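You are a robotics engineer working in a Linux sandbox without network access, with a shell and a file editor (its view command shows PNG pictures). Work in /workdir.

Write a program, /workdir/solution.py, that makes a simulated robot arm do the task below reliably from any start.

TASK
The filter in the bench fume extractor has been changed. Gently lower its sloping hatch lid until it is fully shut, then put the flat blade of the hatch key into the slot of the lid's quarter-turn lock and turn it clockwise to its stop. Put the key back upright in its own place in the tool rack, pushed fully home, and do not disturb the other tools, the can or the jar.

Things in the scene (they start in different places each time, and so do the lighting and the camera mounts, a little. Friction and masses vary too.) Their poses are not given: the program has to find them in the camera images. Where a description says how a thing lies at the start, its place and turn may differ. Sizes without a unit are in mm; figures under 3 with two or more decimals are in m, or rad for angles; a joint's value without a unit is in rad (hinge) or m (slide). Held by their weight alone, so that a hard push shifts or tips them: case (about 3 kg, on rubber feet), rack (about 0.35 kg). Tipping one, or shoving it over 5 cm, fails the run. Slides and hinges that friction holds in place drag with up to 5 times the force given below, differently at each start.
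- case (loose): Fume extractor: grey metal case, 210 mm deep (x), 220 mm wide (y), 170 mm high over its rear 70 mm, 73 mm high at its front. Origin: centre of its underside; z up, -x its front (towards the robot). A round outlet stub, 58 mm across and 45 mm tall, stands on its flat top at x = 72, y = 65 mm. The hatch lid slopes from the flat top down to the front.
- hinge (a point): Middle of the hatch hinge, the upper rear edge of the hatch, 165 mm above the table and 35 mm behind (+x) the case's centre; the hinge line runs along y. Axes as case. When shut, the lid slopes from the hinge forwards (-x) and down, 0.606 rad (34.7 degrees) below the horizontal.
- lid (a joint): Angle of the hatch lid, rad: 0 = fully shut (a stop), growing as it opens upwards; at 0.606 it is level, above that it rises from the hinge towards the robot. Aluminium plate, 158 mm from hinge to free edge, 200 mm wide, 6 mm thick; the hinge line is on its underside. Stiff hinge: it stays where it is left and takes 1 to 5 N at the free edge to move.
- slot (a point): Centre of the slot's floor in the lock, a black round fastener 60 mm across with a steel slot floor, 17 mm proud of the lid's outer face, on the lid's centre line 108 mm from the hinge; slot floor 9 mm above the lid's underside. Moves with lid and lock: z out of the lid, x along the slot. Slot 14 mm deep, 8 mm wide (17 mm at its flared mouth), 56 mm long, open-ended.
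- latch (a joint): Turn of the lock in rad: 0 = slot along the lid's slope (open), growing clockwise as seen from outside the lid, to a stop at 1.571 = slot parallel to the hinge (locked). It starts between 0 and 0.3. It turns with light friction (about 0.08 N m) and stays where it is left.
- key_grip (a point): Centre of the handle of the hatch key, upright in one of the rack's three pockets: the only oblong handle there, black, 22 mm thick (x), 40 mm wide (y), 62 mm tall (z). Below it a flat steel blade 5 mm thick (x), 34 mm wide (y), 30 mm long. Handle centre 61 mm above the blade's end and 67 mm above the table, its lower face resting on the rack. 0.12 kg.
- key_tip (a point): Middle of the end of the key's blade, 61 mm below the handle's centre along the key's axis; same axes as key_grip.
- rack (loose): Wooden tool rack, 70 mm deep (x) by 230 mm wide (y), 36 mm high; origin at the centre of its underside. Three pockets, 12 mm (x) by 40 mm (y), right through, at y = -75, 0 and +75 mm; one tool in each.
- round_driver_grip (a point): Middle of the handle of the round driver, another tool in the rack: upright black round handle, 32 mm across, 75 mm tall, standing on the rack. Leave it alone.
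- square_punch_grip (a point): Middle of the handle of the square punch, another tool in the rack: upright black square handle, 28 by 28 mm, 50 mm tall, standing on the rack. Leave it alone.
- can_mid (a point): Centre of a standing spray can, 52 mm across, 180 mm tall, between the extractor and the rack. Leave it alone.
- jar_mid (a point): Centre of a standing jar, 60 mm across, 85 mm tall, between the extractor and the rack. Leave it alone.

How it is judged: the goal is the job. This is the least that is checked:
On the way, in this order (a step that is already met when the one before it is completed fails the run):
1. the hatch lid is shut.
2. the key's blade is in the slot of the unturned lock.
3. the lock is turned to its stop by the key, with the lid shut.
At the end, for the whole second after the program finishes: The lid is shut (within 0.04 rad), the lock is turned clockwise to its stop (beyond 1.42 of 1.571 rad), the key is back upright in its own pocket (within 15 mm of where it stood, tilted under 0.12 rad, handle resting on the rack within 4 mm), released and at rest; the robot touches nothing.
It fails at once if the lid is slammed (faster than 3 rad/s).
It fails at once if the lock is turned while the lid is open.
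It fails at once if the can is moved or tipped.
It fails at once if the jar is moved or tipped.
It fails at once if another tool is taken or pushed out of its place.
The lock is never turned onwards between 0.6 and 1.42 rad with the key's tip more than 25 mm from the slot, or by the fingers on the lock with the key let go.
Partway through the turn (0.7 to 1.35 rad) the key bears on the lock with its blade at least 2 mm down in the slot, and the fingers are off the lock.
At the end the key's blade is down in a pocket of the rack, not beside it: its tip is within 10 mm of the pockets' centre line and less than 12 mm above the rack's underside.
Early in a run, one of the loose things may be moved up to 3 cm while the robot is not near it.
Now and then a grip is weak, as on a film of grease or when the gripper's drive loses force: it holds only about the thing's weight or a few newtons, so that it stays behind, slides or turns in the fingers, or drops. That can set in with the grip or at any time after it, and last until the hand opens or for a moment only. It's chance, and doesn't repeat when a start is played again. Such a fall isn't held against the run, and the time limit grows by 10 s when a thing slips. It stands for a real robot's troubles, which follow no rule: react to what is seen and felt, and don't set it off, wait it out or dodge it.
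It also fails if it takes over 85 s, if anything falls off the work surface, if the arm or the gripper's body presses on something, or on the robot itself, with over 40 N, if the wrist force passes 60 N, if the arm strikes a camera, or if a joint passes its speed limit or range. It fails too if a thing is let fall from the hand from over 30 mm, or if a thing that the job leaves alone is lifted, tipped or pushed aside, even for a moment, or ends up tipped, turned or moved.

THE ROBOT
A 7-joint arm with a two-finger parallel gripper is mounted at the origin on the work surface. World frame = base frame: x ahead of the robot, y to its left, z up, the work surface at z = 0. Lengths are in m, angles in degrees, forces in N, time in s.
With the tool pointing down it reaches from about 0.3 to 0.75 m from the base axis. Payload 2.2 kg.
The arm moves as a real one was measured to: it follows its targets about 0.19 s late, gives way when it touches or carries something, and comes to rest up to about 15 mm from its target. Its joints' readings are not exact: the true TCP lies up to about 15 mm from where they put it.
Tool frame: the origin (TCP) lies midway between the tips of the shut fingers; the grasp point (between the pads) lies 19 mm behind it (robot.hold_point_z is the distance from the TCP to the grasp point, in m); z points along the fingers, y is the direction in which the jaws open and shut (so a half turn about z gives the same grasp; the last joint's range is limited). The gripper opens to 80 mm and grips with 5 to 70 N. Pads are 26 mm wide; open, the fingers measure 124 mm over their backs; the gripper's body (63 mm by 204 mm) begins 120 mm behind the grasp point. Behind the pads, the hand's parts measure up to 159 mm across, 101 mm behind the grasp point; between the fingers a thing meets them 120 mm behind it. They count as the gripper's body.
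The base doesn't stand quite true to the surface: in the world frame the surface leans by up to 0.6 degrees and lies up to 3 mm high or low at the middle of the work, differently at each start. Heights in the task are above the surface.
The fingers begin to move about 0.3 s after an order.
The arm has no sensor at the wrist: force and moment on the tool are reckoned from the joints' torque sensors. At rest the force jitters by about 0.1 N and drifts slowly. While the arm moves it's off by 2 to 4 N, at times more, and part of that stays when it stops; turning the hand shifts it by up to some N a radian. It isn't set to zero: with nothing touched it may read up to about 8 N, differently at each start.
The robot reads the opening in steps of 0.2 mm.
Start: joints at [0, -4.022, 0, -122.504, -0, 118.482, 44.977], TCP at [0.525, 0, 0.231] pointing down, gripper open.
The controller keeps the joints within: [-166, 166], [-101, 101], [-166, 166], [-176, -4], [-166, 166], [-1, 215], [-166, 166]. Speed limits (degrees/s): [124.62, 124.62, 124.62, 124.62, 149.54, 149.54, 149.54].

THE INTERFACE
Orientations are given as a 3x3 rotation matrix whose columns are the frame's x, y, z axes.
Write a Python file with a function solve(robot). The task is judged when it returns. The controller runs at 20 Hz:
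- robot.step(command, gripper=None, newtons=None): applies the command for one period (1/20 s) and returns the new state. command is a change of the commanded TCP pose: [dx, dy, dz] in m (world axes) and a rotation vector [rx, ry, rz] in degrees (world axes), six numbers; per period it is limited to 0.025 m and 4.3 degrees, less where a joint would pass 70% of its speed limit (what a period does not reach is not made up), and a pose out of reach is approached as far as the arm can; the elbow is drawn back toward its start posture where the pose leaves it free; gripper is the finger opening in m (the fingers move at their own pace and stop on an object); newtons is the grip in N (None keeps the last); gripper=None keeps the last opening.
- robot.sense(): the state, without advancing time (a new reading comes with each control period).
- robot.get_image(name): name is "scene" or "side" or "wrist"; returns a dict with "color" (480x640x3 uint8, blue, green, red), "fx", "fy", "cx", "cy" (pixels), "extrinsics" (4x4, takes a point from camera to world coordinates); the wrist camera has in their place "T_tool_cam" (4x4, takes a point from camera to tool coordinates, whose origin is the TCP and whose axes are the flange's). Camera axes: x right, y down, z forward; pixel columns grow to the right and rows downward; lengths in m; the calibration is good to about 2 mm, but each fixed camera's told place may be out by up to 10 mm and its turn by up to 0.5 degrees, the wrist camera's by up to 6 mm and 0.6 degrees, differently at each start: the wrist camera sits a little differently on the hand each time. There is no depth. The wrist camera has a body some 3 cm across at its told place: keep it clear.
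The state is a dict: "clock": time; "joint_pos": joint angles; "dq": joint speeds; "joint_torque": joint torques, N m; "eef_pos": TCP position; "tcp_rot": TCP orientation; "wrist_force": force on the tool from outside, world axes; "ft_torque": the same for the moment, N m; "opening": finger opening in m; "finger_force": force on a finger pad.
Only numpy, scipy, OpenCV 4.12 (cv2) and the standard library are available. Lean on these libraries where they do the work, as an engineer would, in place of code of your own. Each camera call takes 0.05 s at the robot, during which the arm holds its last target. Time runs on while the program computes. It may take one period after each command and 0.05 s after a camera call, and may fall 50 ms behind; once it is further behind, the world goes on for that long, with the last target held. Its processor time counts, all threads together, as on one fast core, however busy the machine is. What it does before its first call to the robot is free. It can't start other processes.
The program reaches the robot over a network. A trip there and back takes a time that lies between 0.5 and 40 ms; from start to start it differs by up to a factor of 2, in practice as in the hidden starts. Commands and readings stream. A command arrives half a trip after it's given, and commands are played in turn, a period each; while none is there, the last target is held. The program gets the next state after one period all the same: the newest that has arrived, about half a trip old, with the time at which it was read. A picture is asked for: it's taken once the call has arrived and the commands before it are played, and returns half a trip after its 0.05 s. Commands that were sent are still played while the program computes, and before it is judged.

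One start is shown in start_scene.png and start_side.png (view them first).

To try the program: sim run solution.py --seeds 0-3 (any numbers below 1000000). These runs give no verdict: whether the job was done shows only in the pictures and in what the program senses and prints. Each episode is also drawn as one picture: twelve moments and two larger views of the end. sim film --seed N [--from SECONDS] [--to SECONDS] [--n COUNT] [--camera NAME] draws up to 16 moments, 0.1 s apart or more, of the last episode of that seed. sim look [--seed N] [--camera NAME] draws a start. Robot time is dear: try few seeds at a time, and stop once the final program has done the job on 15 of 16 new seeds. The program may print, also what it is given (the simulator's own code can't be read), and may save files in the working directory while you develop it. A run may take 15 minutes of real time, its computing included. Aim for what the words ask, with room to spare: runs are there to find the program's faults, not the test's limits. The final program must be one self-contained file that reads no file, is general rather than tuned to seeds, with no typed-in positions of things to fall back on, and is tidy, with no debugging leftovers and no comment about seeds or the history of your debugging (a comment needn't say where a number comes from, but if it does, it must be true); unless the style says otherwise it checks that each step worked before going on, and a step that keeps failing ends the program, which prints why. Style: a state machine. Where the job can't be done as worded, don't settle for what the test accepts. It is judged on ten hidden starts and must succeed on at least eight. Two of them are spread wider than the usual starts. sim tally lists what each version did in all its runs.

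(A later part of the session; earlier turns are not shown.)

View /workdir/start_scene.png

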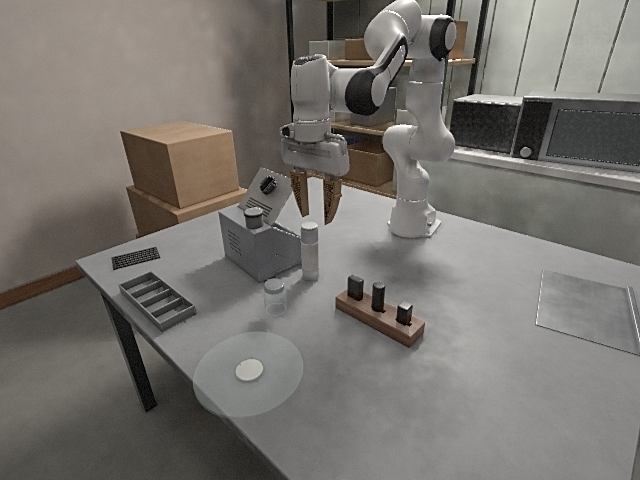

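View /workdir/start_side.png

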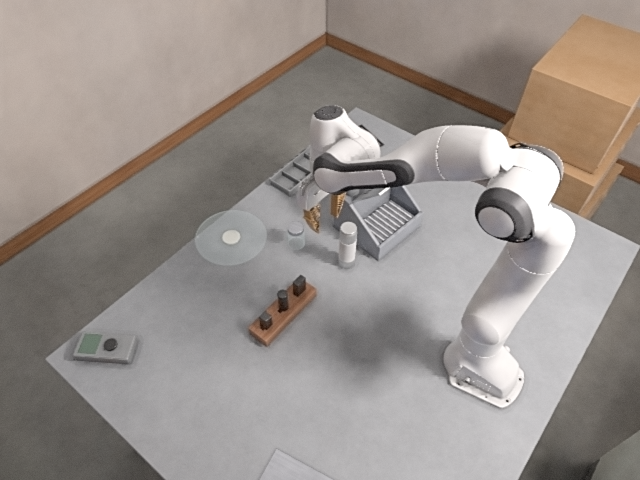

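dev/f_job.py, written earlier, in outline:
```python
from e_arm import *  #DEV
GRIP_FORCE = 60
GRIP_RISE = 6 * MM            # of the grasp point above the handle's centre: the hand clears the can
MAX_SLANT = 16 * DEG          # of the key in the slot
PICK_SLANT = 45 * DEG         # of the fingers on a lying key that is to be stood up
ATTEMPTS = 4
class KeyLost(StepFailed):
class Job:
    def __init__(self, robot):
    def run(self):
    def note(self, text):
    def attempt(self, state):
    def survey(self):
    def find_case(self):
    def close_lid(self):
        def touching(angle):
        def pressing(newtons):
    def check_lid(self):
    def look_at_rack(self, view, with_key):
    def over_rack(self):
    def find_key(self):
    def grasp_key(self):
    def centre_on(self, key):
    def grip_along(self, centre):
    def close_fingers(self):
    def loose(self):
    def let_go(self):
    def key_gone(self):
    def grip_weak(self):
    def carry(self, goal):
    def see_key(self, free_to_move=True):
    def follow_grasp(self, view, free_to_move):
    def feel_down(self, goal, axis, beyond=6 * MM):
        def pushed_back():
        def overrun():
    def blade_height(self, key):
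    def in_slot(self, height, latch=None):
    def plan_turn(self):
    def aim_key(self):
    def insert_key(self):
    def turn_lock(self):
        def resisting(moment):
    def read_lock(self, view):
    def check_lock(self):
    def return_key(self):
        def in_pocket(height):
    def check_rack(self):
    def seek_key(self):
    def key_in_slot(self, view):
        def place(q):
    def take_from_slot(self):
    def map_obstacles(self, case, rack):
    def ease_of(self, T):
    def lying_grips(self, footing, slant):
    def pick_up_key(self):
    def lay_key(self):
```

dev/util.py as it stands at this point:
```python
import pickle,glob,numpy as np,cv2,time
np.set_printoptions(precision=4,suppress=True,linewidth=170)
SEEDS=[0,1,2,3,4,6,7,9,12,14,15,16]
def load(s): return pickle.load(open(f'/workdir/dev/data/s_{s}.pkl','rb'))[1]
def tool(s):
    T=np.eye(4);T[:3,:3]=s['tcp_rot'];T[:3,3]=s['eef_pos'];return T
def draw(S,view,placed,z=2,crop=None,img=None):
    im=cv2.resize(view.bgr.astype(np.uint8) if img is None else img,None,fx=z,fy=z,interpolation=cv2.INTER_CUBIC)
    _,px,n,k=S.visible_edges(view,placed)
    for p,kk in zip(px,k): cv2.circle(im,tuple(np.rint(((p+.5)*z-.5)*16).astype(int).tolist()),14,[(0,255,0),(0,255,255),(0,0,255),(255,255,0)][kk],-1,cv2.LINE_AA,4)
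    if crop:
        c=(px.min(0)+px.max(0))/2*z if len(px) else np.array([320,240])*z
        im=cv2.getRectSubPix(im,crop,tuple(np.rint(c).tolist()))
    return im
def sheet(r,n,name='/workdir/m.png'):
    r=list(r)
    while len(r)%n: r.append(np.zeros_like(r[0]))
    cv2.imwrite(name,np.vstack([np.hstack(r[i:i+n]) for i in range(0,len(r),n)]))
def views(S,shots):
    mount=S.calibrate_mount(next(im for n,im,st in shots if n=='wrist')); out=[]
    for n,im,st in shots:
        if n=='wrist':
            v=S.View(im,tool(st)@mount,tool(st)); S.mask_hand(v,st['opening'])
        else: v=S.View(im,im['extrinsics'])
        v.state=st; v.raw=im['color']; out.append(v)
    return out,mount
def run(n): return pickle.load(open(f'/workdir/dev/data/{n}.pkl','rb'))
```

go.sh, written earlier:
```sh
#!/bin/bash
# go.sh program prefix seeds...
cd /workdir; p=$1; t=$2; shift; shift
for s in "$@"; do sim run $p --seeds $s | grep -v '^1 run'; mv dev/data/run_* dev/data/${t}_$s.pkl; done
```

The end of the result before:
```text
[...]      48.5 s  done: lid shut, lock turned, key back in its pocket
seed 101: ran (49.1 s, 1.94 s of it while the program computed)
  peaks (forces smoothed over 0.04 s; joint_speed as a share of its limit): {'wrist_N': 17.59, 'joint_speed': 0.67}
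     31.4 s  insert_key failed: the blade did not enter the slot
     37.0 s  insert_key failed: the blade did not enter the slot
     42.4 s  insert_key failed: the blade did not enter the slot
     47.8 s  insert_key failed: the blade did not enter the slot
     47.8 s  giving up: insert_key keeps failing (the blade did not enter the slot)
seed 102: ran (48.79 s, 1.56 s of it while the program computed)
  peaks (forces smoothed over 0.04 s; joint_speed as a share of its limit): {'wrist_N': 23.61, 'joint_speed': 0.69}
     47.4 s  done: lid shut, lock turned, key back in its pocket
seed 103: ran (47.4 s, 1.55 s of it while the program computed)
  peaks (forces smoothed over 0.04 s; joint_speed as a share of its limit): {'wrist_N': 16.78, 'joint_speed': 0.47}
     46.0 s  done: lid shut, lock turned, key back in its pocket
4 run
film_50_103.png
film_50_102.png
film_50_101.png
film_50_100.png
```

```bash
cd /workdir/dev; ./go.sh dev/x3.py n 101 | cut -c1-200 | head -48; python3 - <<'E'
import f_job as S
from util import *
log,shots,ex=run('n_101')
V,mount=views(S,shots)
sheet([v.raw for v in V if v.state['tag'] in('grasp_key','aim_key')][:9],3)
E
```

View /workdir/m.png

```text
seed 101: ran (50.31 s, 1.55 s of it while the program computed)
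  peaks (forces smoothed over 0.04 s; joint_speed as a share of its limit): {'wrist_N': 24.19, 'joint_speed': 0.67}
  printed:
      0.0 s  survey
      1.3 s  find_case
      5.2 s  case [ 0.4544  0.3298 -0.0019 -0.0042 -0.0067  0.3859  1.7377] 0.72
      5.2 s  close_lid
     12.0 s  check_lid
     13.2 s  lid -0.016 latch 0.185 contact [-0.0288 -0.0759 -0.0024]
     13.2 s  find_key
     17.2 s  key in 0 margin 0.56 rack 0.88
     17.2 s  grasp_key
     19.5 s  rack [ 0.505  -0.2465  0.0046 -0.0063  0.     -0.0674] 0.88
     19.5 s  key 0.84
     22.4 s  grasp [ -0.7896 -13.0291   0.    ] [ -1.1396 -13.5291  -1.7143]
     23.4 s  held [ -1.1396 -13.5291  -1.7143] 2.92 [ -1.1 -13.5  -1.7] 2.92 0.01992 60
     23.4 s  aim_key
     23.4 s  slant 0 room 0.232
     27.4 s  held [ -1.4896 -13.0291  -1.2857] 2.57 [ -1.6 -12.   -1. ] 2.55 0.01992 60
     29.2 s  held [ -1.4896 -13.0291  -1.2857] 3.48 [ -1.5 -13.   -1.3] 3.48 0.01992 60
     29.2 s  q [  14.7021  -30.6194   38.8298 -170.2856   10.5102  175.2379 -103.7778]
     29.2 s  insert_key
     30.8 s  insert 0.0000 [0.0006 0.0002 0.0041]
     31.2 s  turn_lock
     34.9 s  turned 1.771 [   2.7258  -24.2678   57.9852 -166.2359   46.2363  182.0619  -40.6147]
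     36.3 s  check_lock
     38.4 s  held [ -1.4896 -13.0291  -1.2857] 3.82 [ -1.  -14.5  -1.3] 3.60 0.01992 60
     38.4 s  latch 1.580
     38.4 s  return_key
     42.3 s  held [ -1.4896 -13.0291  -1.2857] 2.77 [ -3.  -10.    0.2] 3.13 0.01992 60
     42.3 s  rack [ 0.5059 -0.2469  0.0041 -0.0022 -0.0001 -0.0716] 0.77
     43.5 s  held [ -1.4896 -13.0291  -1.2857] 2.81 [ -3.  -10.    0.2] 2.90 0.01992 60
     43.5 s  rack [ 0.5062 -0.2462  0.0039 -0.0032  0.0001 -0.0687] 0.89
     46.6 s  seat [ 0.0007 -0.0002  0.0009 -0.0018 -0.0034 -0.0003]
     48.1 s  check_rack
     48.9 s  rack [ 0.5056 -0.247   0.004  -0.0015 -0.0004 -0.0697] 0.94
     48.9 s  seated 0.83
     48.9 s  done: lid shut, lock turned, key back in its pocket
seed 101 drawn, picture: /workdir/pics/film_51_101.png
```

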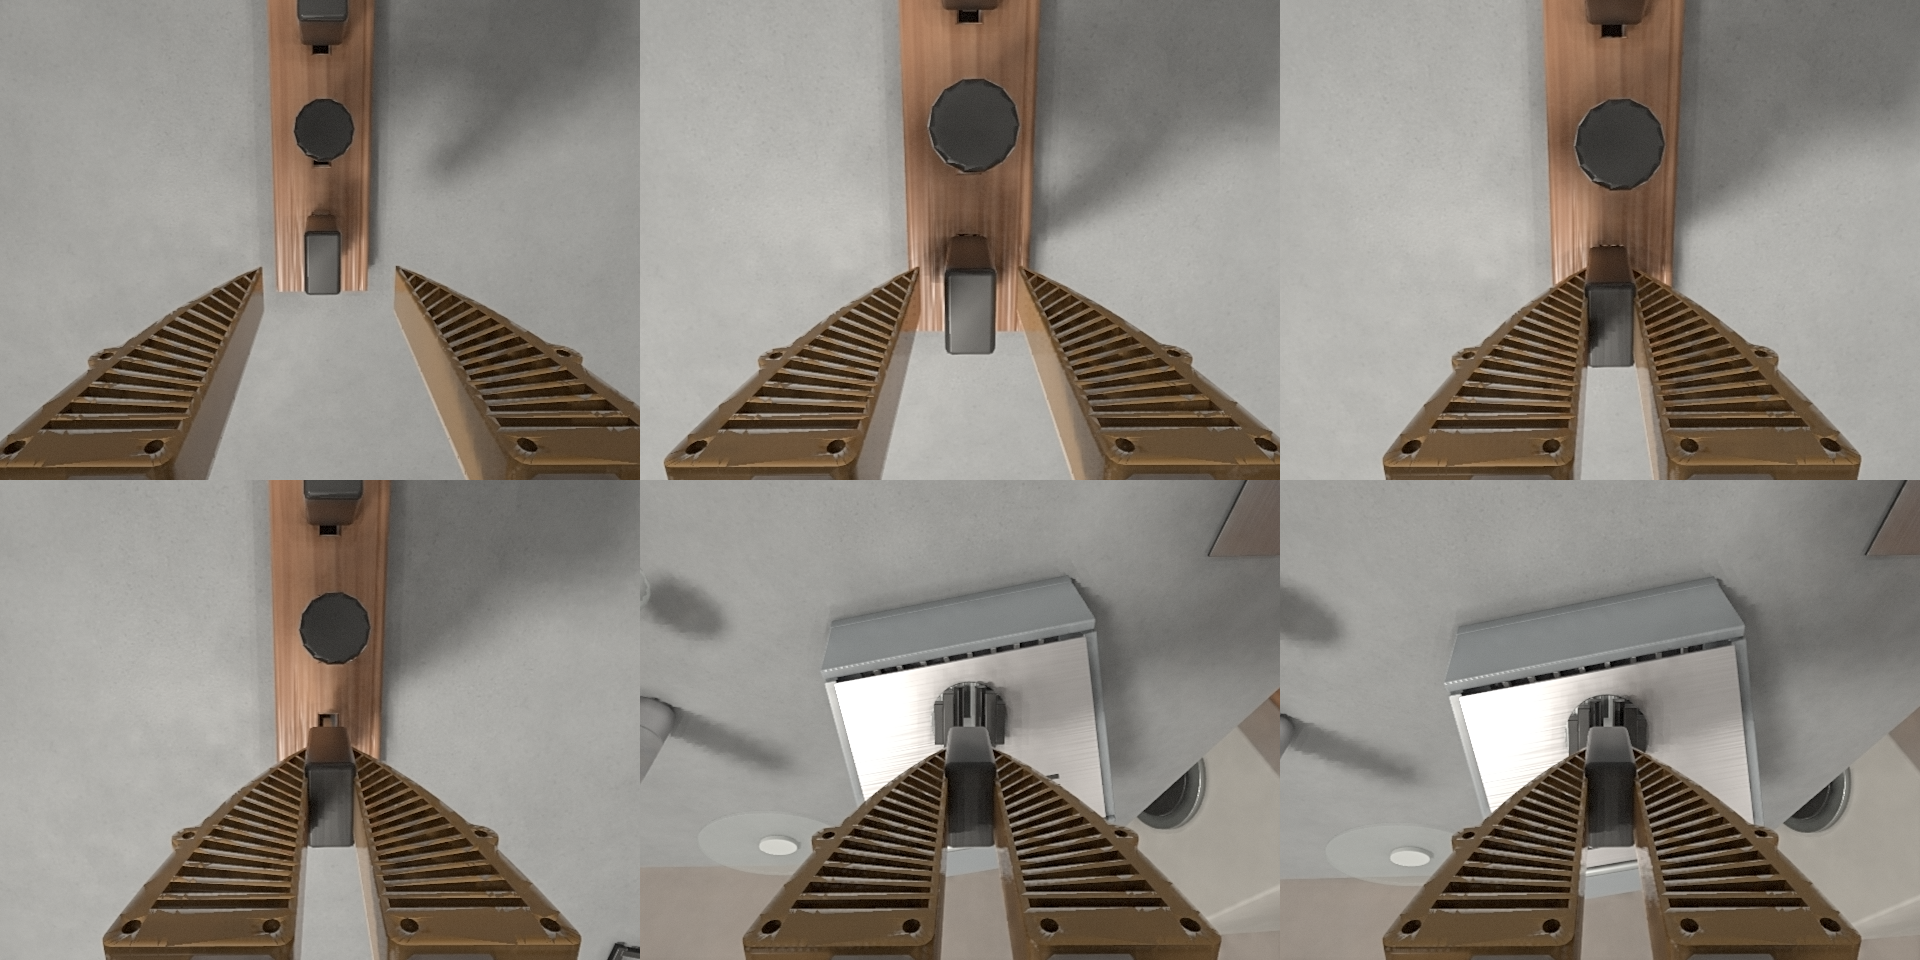

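View /workdir/pics/film_50_101.png

```bash
cd /workdir/dev; cat > t18.py <<'E'
import f_job as S,sys
from f_job import *
from util import *
rng=np.random.default_rng(0)
r=[]
for name in 'n_101 n_22 g_2 g_14 g_23 f_20 f_21 e_16 d_12 d_6 d_9 d_15 c_1 c_3 c_7'.split():
    log,shots,ex=run(name)
    V,mount=views(S,shots)
    fc=[v for v in V if v.state['tag']=='find_case']
    p,_=search_case([v for v in fc if v.tool is not None][-1],[fc[-1]])
    slot=fit_shut_lid([v for v in V if v.state['tag']=='check_lid'][0],lid_frame(standing(p),0)@SLOT,0.04)
    A=[v for v in V if v.state['tag']=='aim_key' and v.state['opening']>0.015 and v.state['opening']<0.023]
    if len(A)<2: continue
    for v in A:
        for part,T in whole_key(v.tool@held((0,-0.013,0))): mask_part(v,part,T)
    out=[]
    for k in range(6):
        s0=moved(slot,rng.normal(0,0.002,3)*(k>0))
        try:
            s1=fit_shut_lid(A[0],s0,0.04); s2=fit_shut_lid(A[1],s1)
            out.append((apply(inv(slot),s2[:3,3])/MM).round(1).tolist())
        except StepFailed: out.append(None)
    print(name,out)
    if name=='n_101':
        r=[draw(S,A[0],[(LID_CLOSE_UP,slot@inv(SLOT))],2,(900,700)),draw(S,A[1],[(LID_CLOSE_UP,s2@inv(SLOT))],2,(900,700))]
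sheet(r,2)
E
python3 t18.py
```

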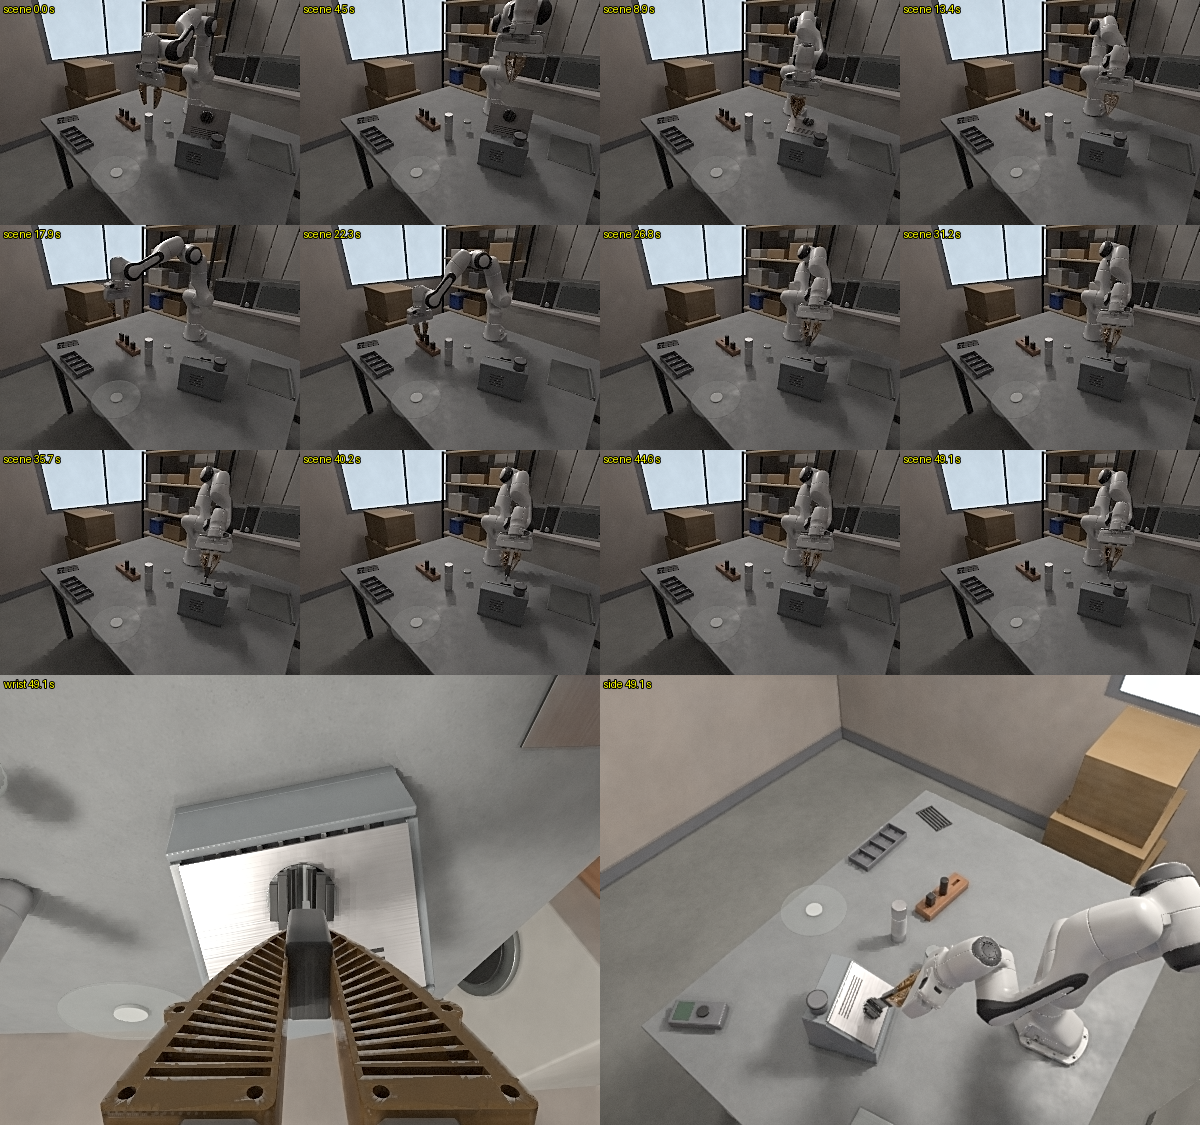

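```text
n_101 [[-5.4, 3.9, 0.4], [-5.4, 3.9, 0.4], [-0.7, 3.8, 0.4], [-5.4, 3.9, 0.4], [-0.7, 3.8, 0.4], [-5.4, 3.9, 0.4]]
n_22 [[2.7, 1.3, -1.1], [2.7, 1.3, -1.1], [2.7, 1.3, -1.1], [2.7, 1.3, -1.1], [2.7, 1.3, -1.1], [2.7, 1.3, -1.1]]
g_2 [[-0.2, 1.4, -1.4], [-0.2, 1.5, -1.4], [-4.5, 1.4, -1.6], [-0.2, 1.4, -1.4], [-4.5, 1.4, -1.6], [-0.2, 1.4, -1.4]]
g_14 [[-0.4, -1.0, -3.2], [-0.4, -1.0, -3.3], [-0.4, -1.0, -3.2], [-0.4, -1.0, -3.2], [-0.4, -1.0, -3.2], [-9.4, -1.0, -2.9]]
g_23 [[1.8, 1.4, 0.6], [1.8, 1.3, 0.6], [1.8, 1.3, 0.6], [1.8, 1.4, 0.6], [1.8, 1.3, 0.6], [1.8, 1.4, 0.6]]
f_20 [[2.0, 0.4, -0.8], [2.0, 0.4, -0.8], [2.0, 0.4, -0.8], [2.0, 0.4, -0.8], [2.0, 0.4, -0.8], [2.0, 0.4, -0.8]]
f_21 [[-0.4, 2.6, 0.7], [-0.4, 2.6, 0.7], [-0.4, 2.6, 0.7], [-0.4, 2.6, 0.7], [-0.4, 2.6, 0.7], [-0.4, 2.6, 0.7]]
e_16 [[2.4, 2.0, -0.7], [2.4, 2.0, -0.7], [2.4, 2.0, -0.7], [2.4, 2.0, -0.7], [2.4, 2.0, -0.7], [2.4, 2.0, -0.7]]
d_12 [[1.8, -0.6, -1.3], [1.8, -0.6, -1.3], [1.8, -0.6, -1.3], [1.8, -0.6, -1.3], [1.8, -0.6, -1.3], [1.8, -0.6, -1.3]]
d_6 [[-0.1, 2.0, -0.3], [-0.1, 2.0, -0.3], [-0.1, 2.0, -0.3], [-0.1, 2.1, -0.3], [-0.1, 2.1, -0.3], [-0.1, 2.0, -0.3]]
d_9 [[1.9, 3.1, -0.8], [1.9, 3.1, -0.8], [1.9, 3.1, -0.8], [1.9, 3.1, -0.8], [1.9, 3.1, -0.8], [1.9, 3.1, -0.8]]
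d_15 [[1.8, 0.1, 0.2], [1.8, 0.1, 0.2], [1.8, 0.1, 0.2], [1.8, 0.1, 0.2], [1.8, 0.1, 0.2], [1.8, 0.1, 0.2]]
c_1 [[2.2, 3.6, -0.2], [2.2, 3.6, -0.2], [2.2, 3.6, -0.2], [2.2, 3.6, -0.2], [2.2, 3.6, -0.2], [2.2, 3.6, -0.2]]
c_3 [[1.9, 1.2, -1.4], [1.9, 1.2, -1.4], [1.9, 1.2, -1.4], [1.9, 1.2, -1.4], [1.9, 1.2, -1.4], [1.9, 1.2, -1.4]]
c_7 [[1.5, 1.6, -0.8], [1.5, 1.6, -0.8], [1.5, 1.5, -0.8], [1.5, 1.6, -0.8], [1.5, 1.6, -0.8], [1.5, 1.6, -0.8]]
```

View /workdir/m.png

```bash
cd /workdir/dev; python3 - <<'E'
from f_job import *
from util import *
for name in ['n_101','n_22']:
  log,shots,ex=run(name)
  L=[(T,s) for t,T,s in log if t=='insert_key']
  f0=L[3][1]['wrist_force']; R=L[0][0][:3,:3]
  for T,s in L[::1 if name=='n_101' else 3]: print(round(s['clock'],2),((s['eef_pos']-L[0][0][:3,3])@R/MM).round(1),((T[:3,3]-L[0][0][:3,3])@R/MM).round(1),((s['wrist_force']-f0)@R).round(1),s['joint_pos'].round(1))
E
```

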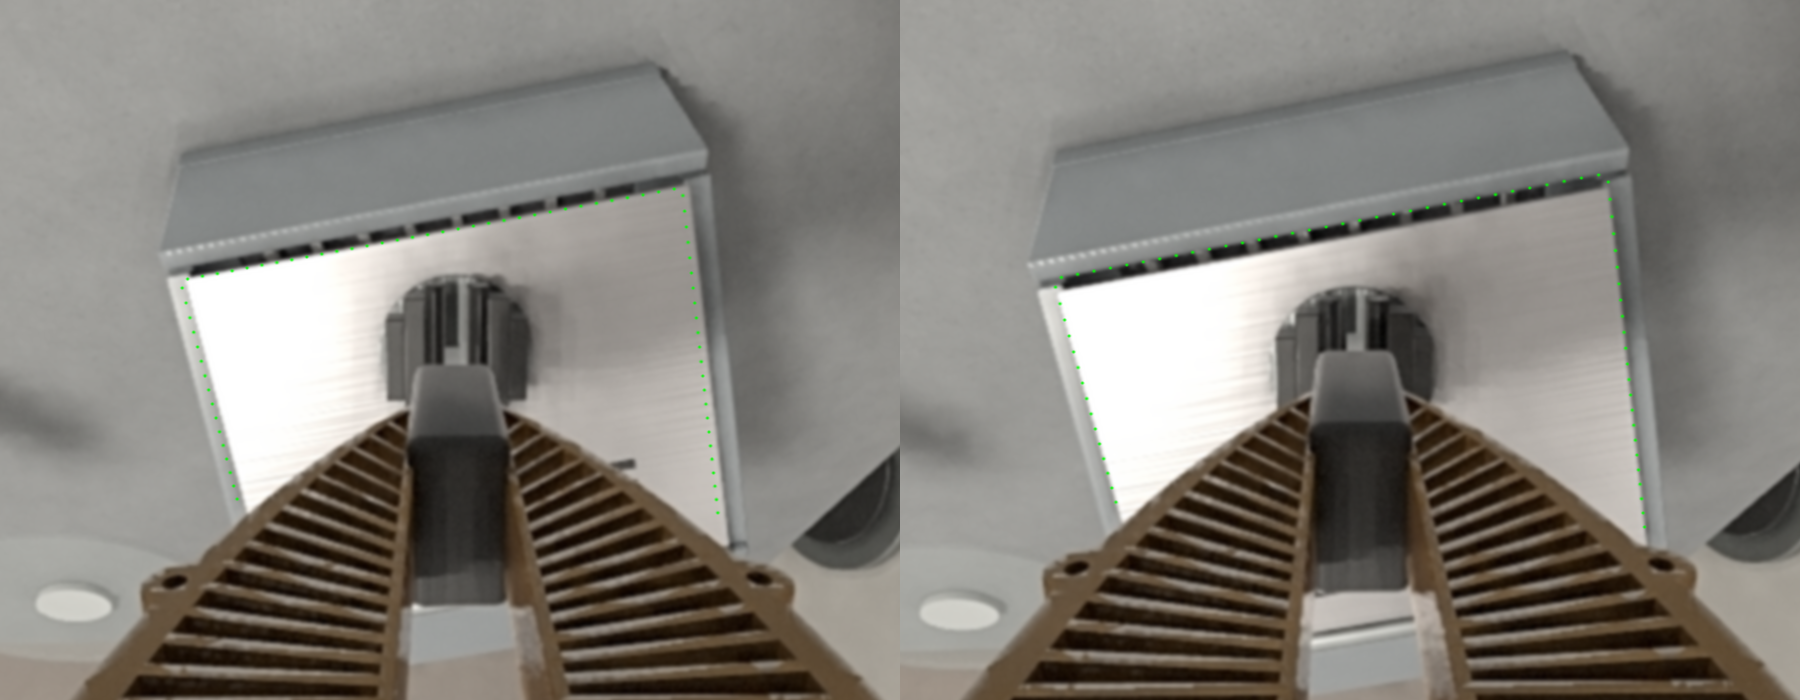

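```text
29.21 [-0.2  1.5  1.2] [0. 0. 0.] [-0.2 -0.3 -0. ] [  14.7  -30.6   38.8 -170.3   10.5  175.2 -103.8]
29.26 [-0.2  1.5  1.2] [0.  0.  0.1] [-0.2 -0.1 -0. ] [  14.7  -30.6   38.8 -170.3   10.5  175.2 -103.8]
29.31 [-0.2  1.5  1.2] [0.  0.2 0.6] [-0.2 -0.  -0. ] [  14.7  -30.6   38.8 -170.3   10.5  175.2 -103.8]
29.36 [-0.2  1.5  1.2] [0.1 0.4 1.6] [0. 0. 0.] [  14.7  -30.6   38.8 -170.3   10.5  175.2 -103.8]
29.41 [-0.2  1.5  1.2] [0.2 0.7 2.8] [ 0.1  0.2 -0.1] [  14.7  -30.6   38.8 -170.3   10.5  175.2 -103.8]
29.46 [-0.2  1.5  1.2] [0.3 0.9 3.7] [0.4 0.4 0. ] [  14.7  -30.6   38.8 -170.3   10.5  175.2 -103.8]
29.51 [-0.1  1.4  1.3] [0.3 1.1 4.2] [-0.1  0.3  0.2] [  14.6  -30.6   38.9 -170.3   10.5  175.2 -103.8]
29.56 [-0.   1.2  1.4] [0.3 1.1 4.4] [ 0.   0.2 -0. ] [  14.5  -30.6   39.  -170.3   10.5  175.2 -103.8]
29.61 [0.  1.  1.6] [0.3 1.1 4.4] [-0.3  1.   1.1] [  14.5  -30.6   39.1 -170.3   10.5  175.2 -103.8]
29.66 [0.  0.8 1.7] [0.3 1.1 4.7] [-0.5  1.6  1. ] [  14.4  -30.6   39.2 -170.3   10.5  175.2 -103.8]
29.71 [0.  0.6 1.8] [0.3 1.1 5.4] [-0.8  1.5  0.8] [  14.3  -30.6   39.2 -170.3   10.5  175.2 -103.8]
29.76 [0.  0.3 2. ] [0.3 1.1 6.5] [-0.4  1.2  1.3] [  14.2  -30.6   39.3 -170.3   10.5  175.2 -103.7]
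29.81 [-0.2  0.1  2.1] [0.3 1.1 7.8] [-0.5  0.4  1. ] [  14.1  -30.6   39.4 -170.3   10.4  175.3 -103.7]
29.86 [-0.4 -0.1  2.5] [0.2 1.1 9.2] [-1.   0.9  1.1] [  13.9  -30.6   39.6 -170.3   10.4  175.4 -103.7]
29.91 [-0.5 -0.3  3. ] [ 0.2  1.1 10.5] [-2.   0.8  0.2] [  13.6  -30.5   39.8 -170.3   10.3  175.6 -103.6]
29.96 [-0.6 -0.5  3.8] [ 0.2  1.1 11.9] [-1.8  0.6  1.9] [  13.3  -30.3   40.1 -170.3   10.2  175.9 -103.5]
30.01 [-0.6 -0.7  4.8] [ 0.2  1.1 13.3] [-2.4  1.2  1.7] [  13.   -30.1   40.4 -170.3   10.1  176.1 -103.4]
30.06 [-0.5 -0.9  6. ] [ 0.1  1.1 14.6] [-1.7  0.1  1. ] [  12.6  -29.8   40.7 -170.2   10.   176.4 -103.4]
30.11 [-0.4 -1.   7.2] [ 0.1  1.1 16. ] [-0.8 -0.2  0.9] [  12.3  -29.5   41.  -170.2    9.9  176.7 -103.3]
30.16 [-0.3 -1.   8.6] [ 0.1  1.1 17.4] [-1.6  0.4  1.3] [  11.9  -29.2   41.2 -170.1    9.8  177.  -103.2]
30.21 [-0.2 -1.   9.9] [ 0.   1.1 18.7] [-0.3  0.8  0.6] [  11.5  -28.9   41.5 -170.     9.7  177.2 -103.2]
30.26 [-0.2 -0.9 11.3] [ 0.   1.1 20.1] [-1.   1.9  0.6] [  11.1  -28.5   41.8 -169.9    9.5  177.5 -103.1]
30.31 [-0.2 -0.7 12.7] [-0.   1.1 21.5] [-0.6  1.4  0.3] [  10.7  -28.1   42.1 -169.8    9.4  177.8 -103.1]
30.36 [-0.2 -0.4 14.1] [-0.   1.1 22.9] [-1.1  2.4  1.2] [  10.3  -27.7   42.4 -169.7    9.3  178.  -103.1]
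30.41 [-0.2 -0.2 15.5] [-0.1  1.1 24.2] [-0.5  1.7  1.9] [   9.9  -27.4   42.7 -169.5    9.2  178.3 -103. ]
30.46 [-0.6  0.2 16.6] [-0.1  1.1 25.6] [-1.2  1.7  0.1] [   9.5  -27.1   43.  -169.4    9.1  178.6 -103. ]
30.51 [-0.8  0.7 17.8] [-0.1  1.1 27. ] [-1.4  2.1  0.4] [   9.1  -26.8   43.3 -169.3    9.   178.9 -102.9]
30.56 [-0.7  1.  19.1] [-0.1  1.1 28.3] [-1.   1.1  0.5] [   8.7  -26.4   43.7 -169.2    8.9  179.1 -102.8]
30.61 [-0.6  1.2 20.6] [-0.2  1.1 29.7] [-2.3  2.   0. ] [   8.2  -26.1   44.1 -169.1    8.7  179.4 -102.7]
30.66 [-0.4  1.2 22.1] [-0.2  1.1 31.1] [-2.   1.3  0.3] [   7.7  -25.7   44.5 -169.     8.6  179.7 -102.7]
30.71 [-0.3  1.3 23.7] [-0.2  1.1 32.5] [-0.2  0.9  2.3] [   7.1  -25.3   44.9 -168.8    8.5  180.  -102.6]
30.76 [-0.2  1.2 25.2] [-0.3  1.1 33.8] [-2.2  0.4  0.2] [   6.6  -25.    45.4 -168.7    8.3  180.3 -102.5]
30.81 [-0.6  1.5 26.3] [-0.3  1.1 35.2] [  2.8  -0.9 -24.6] [   6.1  -24.7   45.8 -168.7    8.2  180.6 -102.4]
30.86 [-1.8  2.4 26.1] [-0.3  1.1 36.6] [  1.5  -0.7 -13.5] [   5.8  -24.7   46.2 -168.7    8.1  181.  -102.3]
30.91 [-2.5  3.1 26.2] [-0.3  1.1 36.4] [  1.9  -1.9 -21.2] [   5.4  -24.7   46.6 -168.6    8.1  181.2 -102.1]
30.96 [-2.7  3.3 26.3] [-0.3  1.1 35.5] [  3.7  -2.8 -24.7] [   5.1  -24.8   47.  -168.6    8.   181.4 -102. ]
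31.01 [-2.7  3.4 26.3] [-0.2  1.1 33.5] [  4.5  -2.5 -22. ] [   5.   -24.8   47.2 -168.6    8.   181.4 -101.9]
31.06 [-2.8  3.5 26.2] [-0.2  1.1 30.7] [  4.5  -3.1 -20.4] [   4.9  -24.9   47.3 -168.6    8.   181.4 -101.8]
31.11 [-2.8  3.5 26.2] [-0.1  1.1 27.9] [  4.2  -3.1 -20.4] [   4.9  -24.9   47.3 -168.6    8.   181.4 -101.8]
31.16 [-2.8  3.4 26.2] [-0.1  1.1 25.9] [  4.3  -2.8 -19.1] [   4.9  -24.9   47.2 -168.6    8.   181.4 -101.8]
31.21 [-3.   3.4 26.1] [-0.1  1.1 25. ] [  3.2  -2.2 -13.1] [   5.   -24.9   47.2 -168.6    8.   181.4 -101.8]
27.54 [ 1.7  0.7 -0.1] [0. 0. 0.] [-0.1  1.1  0.3] [ -17.8  -24.1  -29.2 -160.    39.3  161.6  -21.6]
27.69 [ 1.8 -0.   0.3] [ 0.1 -0.4  1.6] [0. 0. 0.] [ -17.8  -24.1  -29.1 -160.    39.5  161.6  -21.6]
27.84 [ 1.1 -0.8  1.5] [ 0.4 -1.   4.3] [-1.   0.2  1.1] [ -17.8  -23.9  -29.  -160.    40.2  161.6  -22.2]
27.99 [-0.4 -1.2  3.1] [ 0.4 -1.   4.8] [ 0.3  2.  -0.1] [ -17.8  -23.5  -28.9 -159.9   40.8  161.6  -22.7]
28.14 [-0.7 -1.6  4.4] [ 0.4 -1.   7.8] [-0.2 -0.3 -0.8] [ -17.8  -23.2  -28.7 -159.8   41.4  161.6  -23.1]
28.29 [-0.9 -0.8  6.1] [ 0.3 -1.  11.9] [ 0.5  1.3 -0.3] [ -17.7  -22.7  -28.6 -159.7   42.7  161.8  -24.1]
28.44 [-0.5 -0.6  9.4] [ 0.3 -1.  16. ] [-0.3  1.4  0.5] [ -17.1  -22.   -28.6 -159.4   44.3  162.3  -25.3]
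28.59 [ 0.2 -1.7 13.9] [ 0.2 -1.  20.2] [-0.6  0.6  0.3] [ -16.3  -21.1  -28.6 -159.1   46.1  162.9  -26.5]
28.74 [ 0.9 -2.3 18.3] [ 0.2 -1.  24.3] [-0.5  0.8  1. ] [ -15.5  -20.1  -28.7 -158.7   47.9  163.4  -27.7]
28.89 [ 0.9 -2.3 22.6] [ 0.1 -1.  28.4] [-0.6  0.2 -1. ] [ -14.7  -19.1  -29.1 -158.2   49.8  163.6  -29.2]
29.04 [ 1.8 -1.2 25.4] [ 0.1 -1.  32.5] [-1.   0.3 -7.5] [ -14.   -18.4  -29.5 -157.7   51.9  163.8  -30.9]
29.19 [ 3.7  0.9 25.4] [ 0.1 -1.  32.5] [ -2.8  -1.9 -10.9] [ -13.7  -18.1  -29.8 -157.3   53.7  163.8  -32.6]
29.34 [ 3.7  0.8 25.5] [ 0.2 -1.  25.3] [ -2.4  -0.7 -11.7] [ -13.7  -18.1  -29.8 -157.3   53.9  163.8  -32.9]
```

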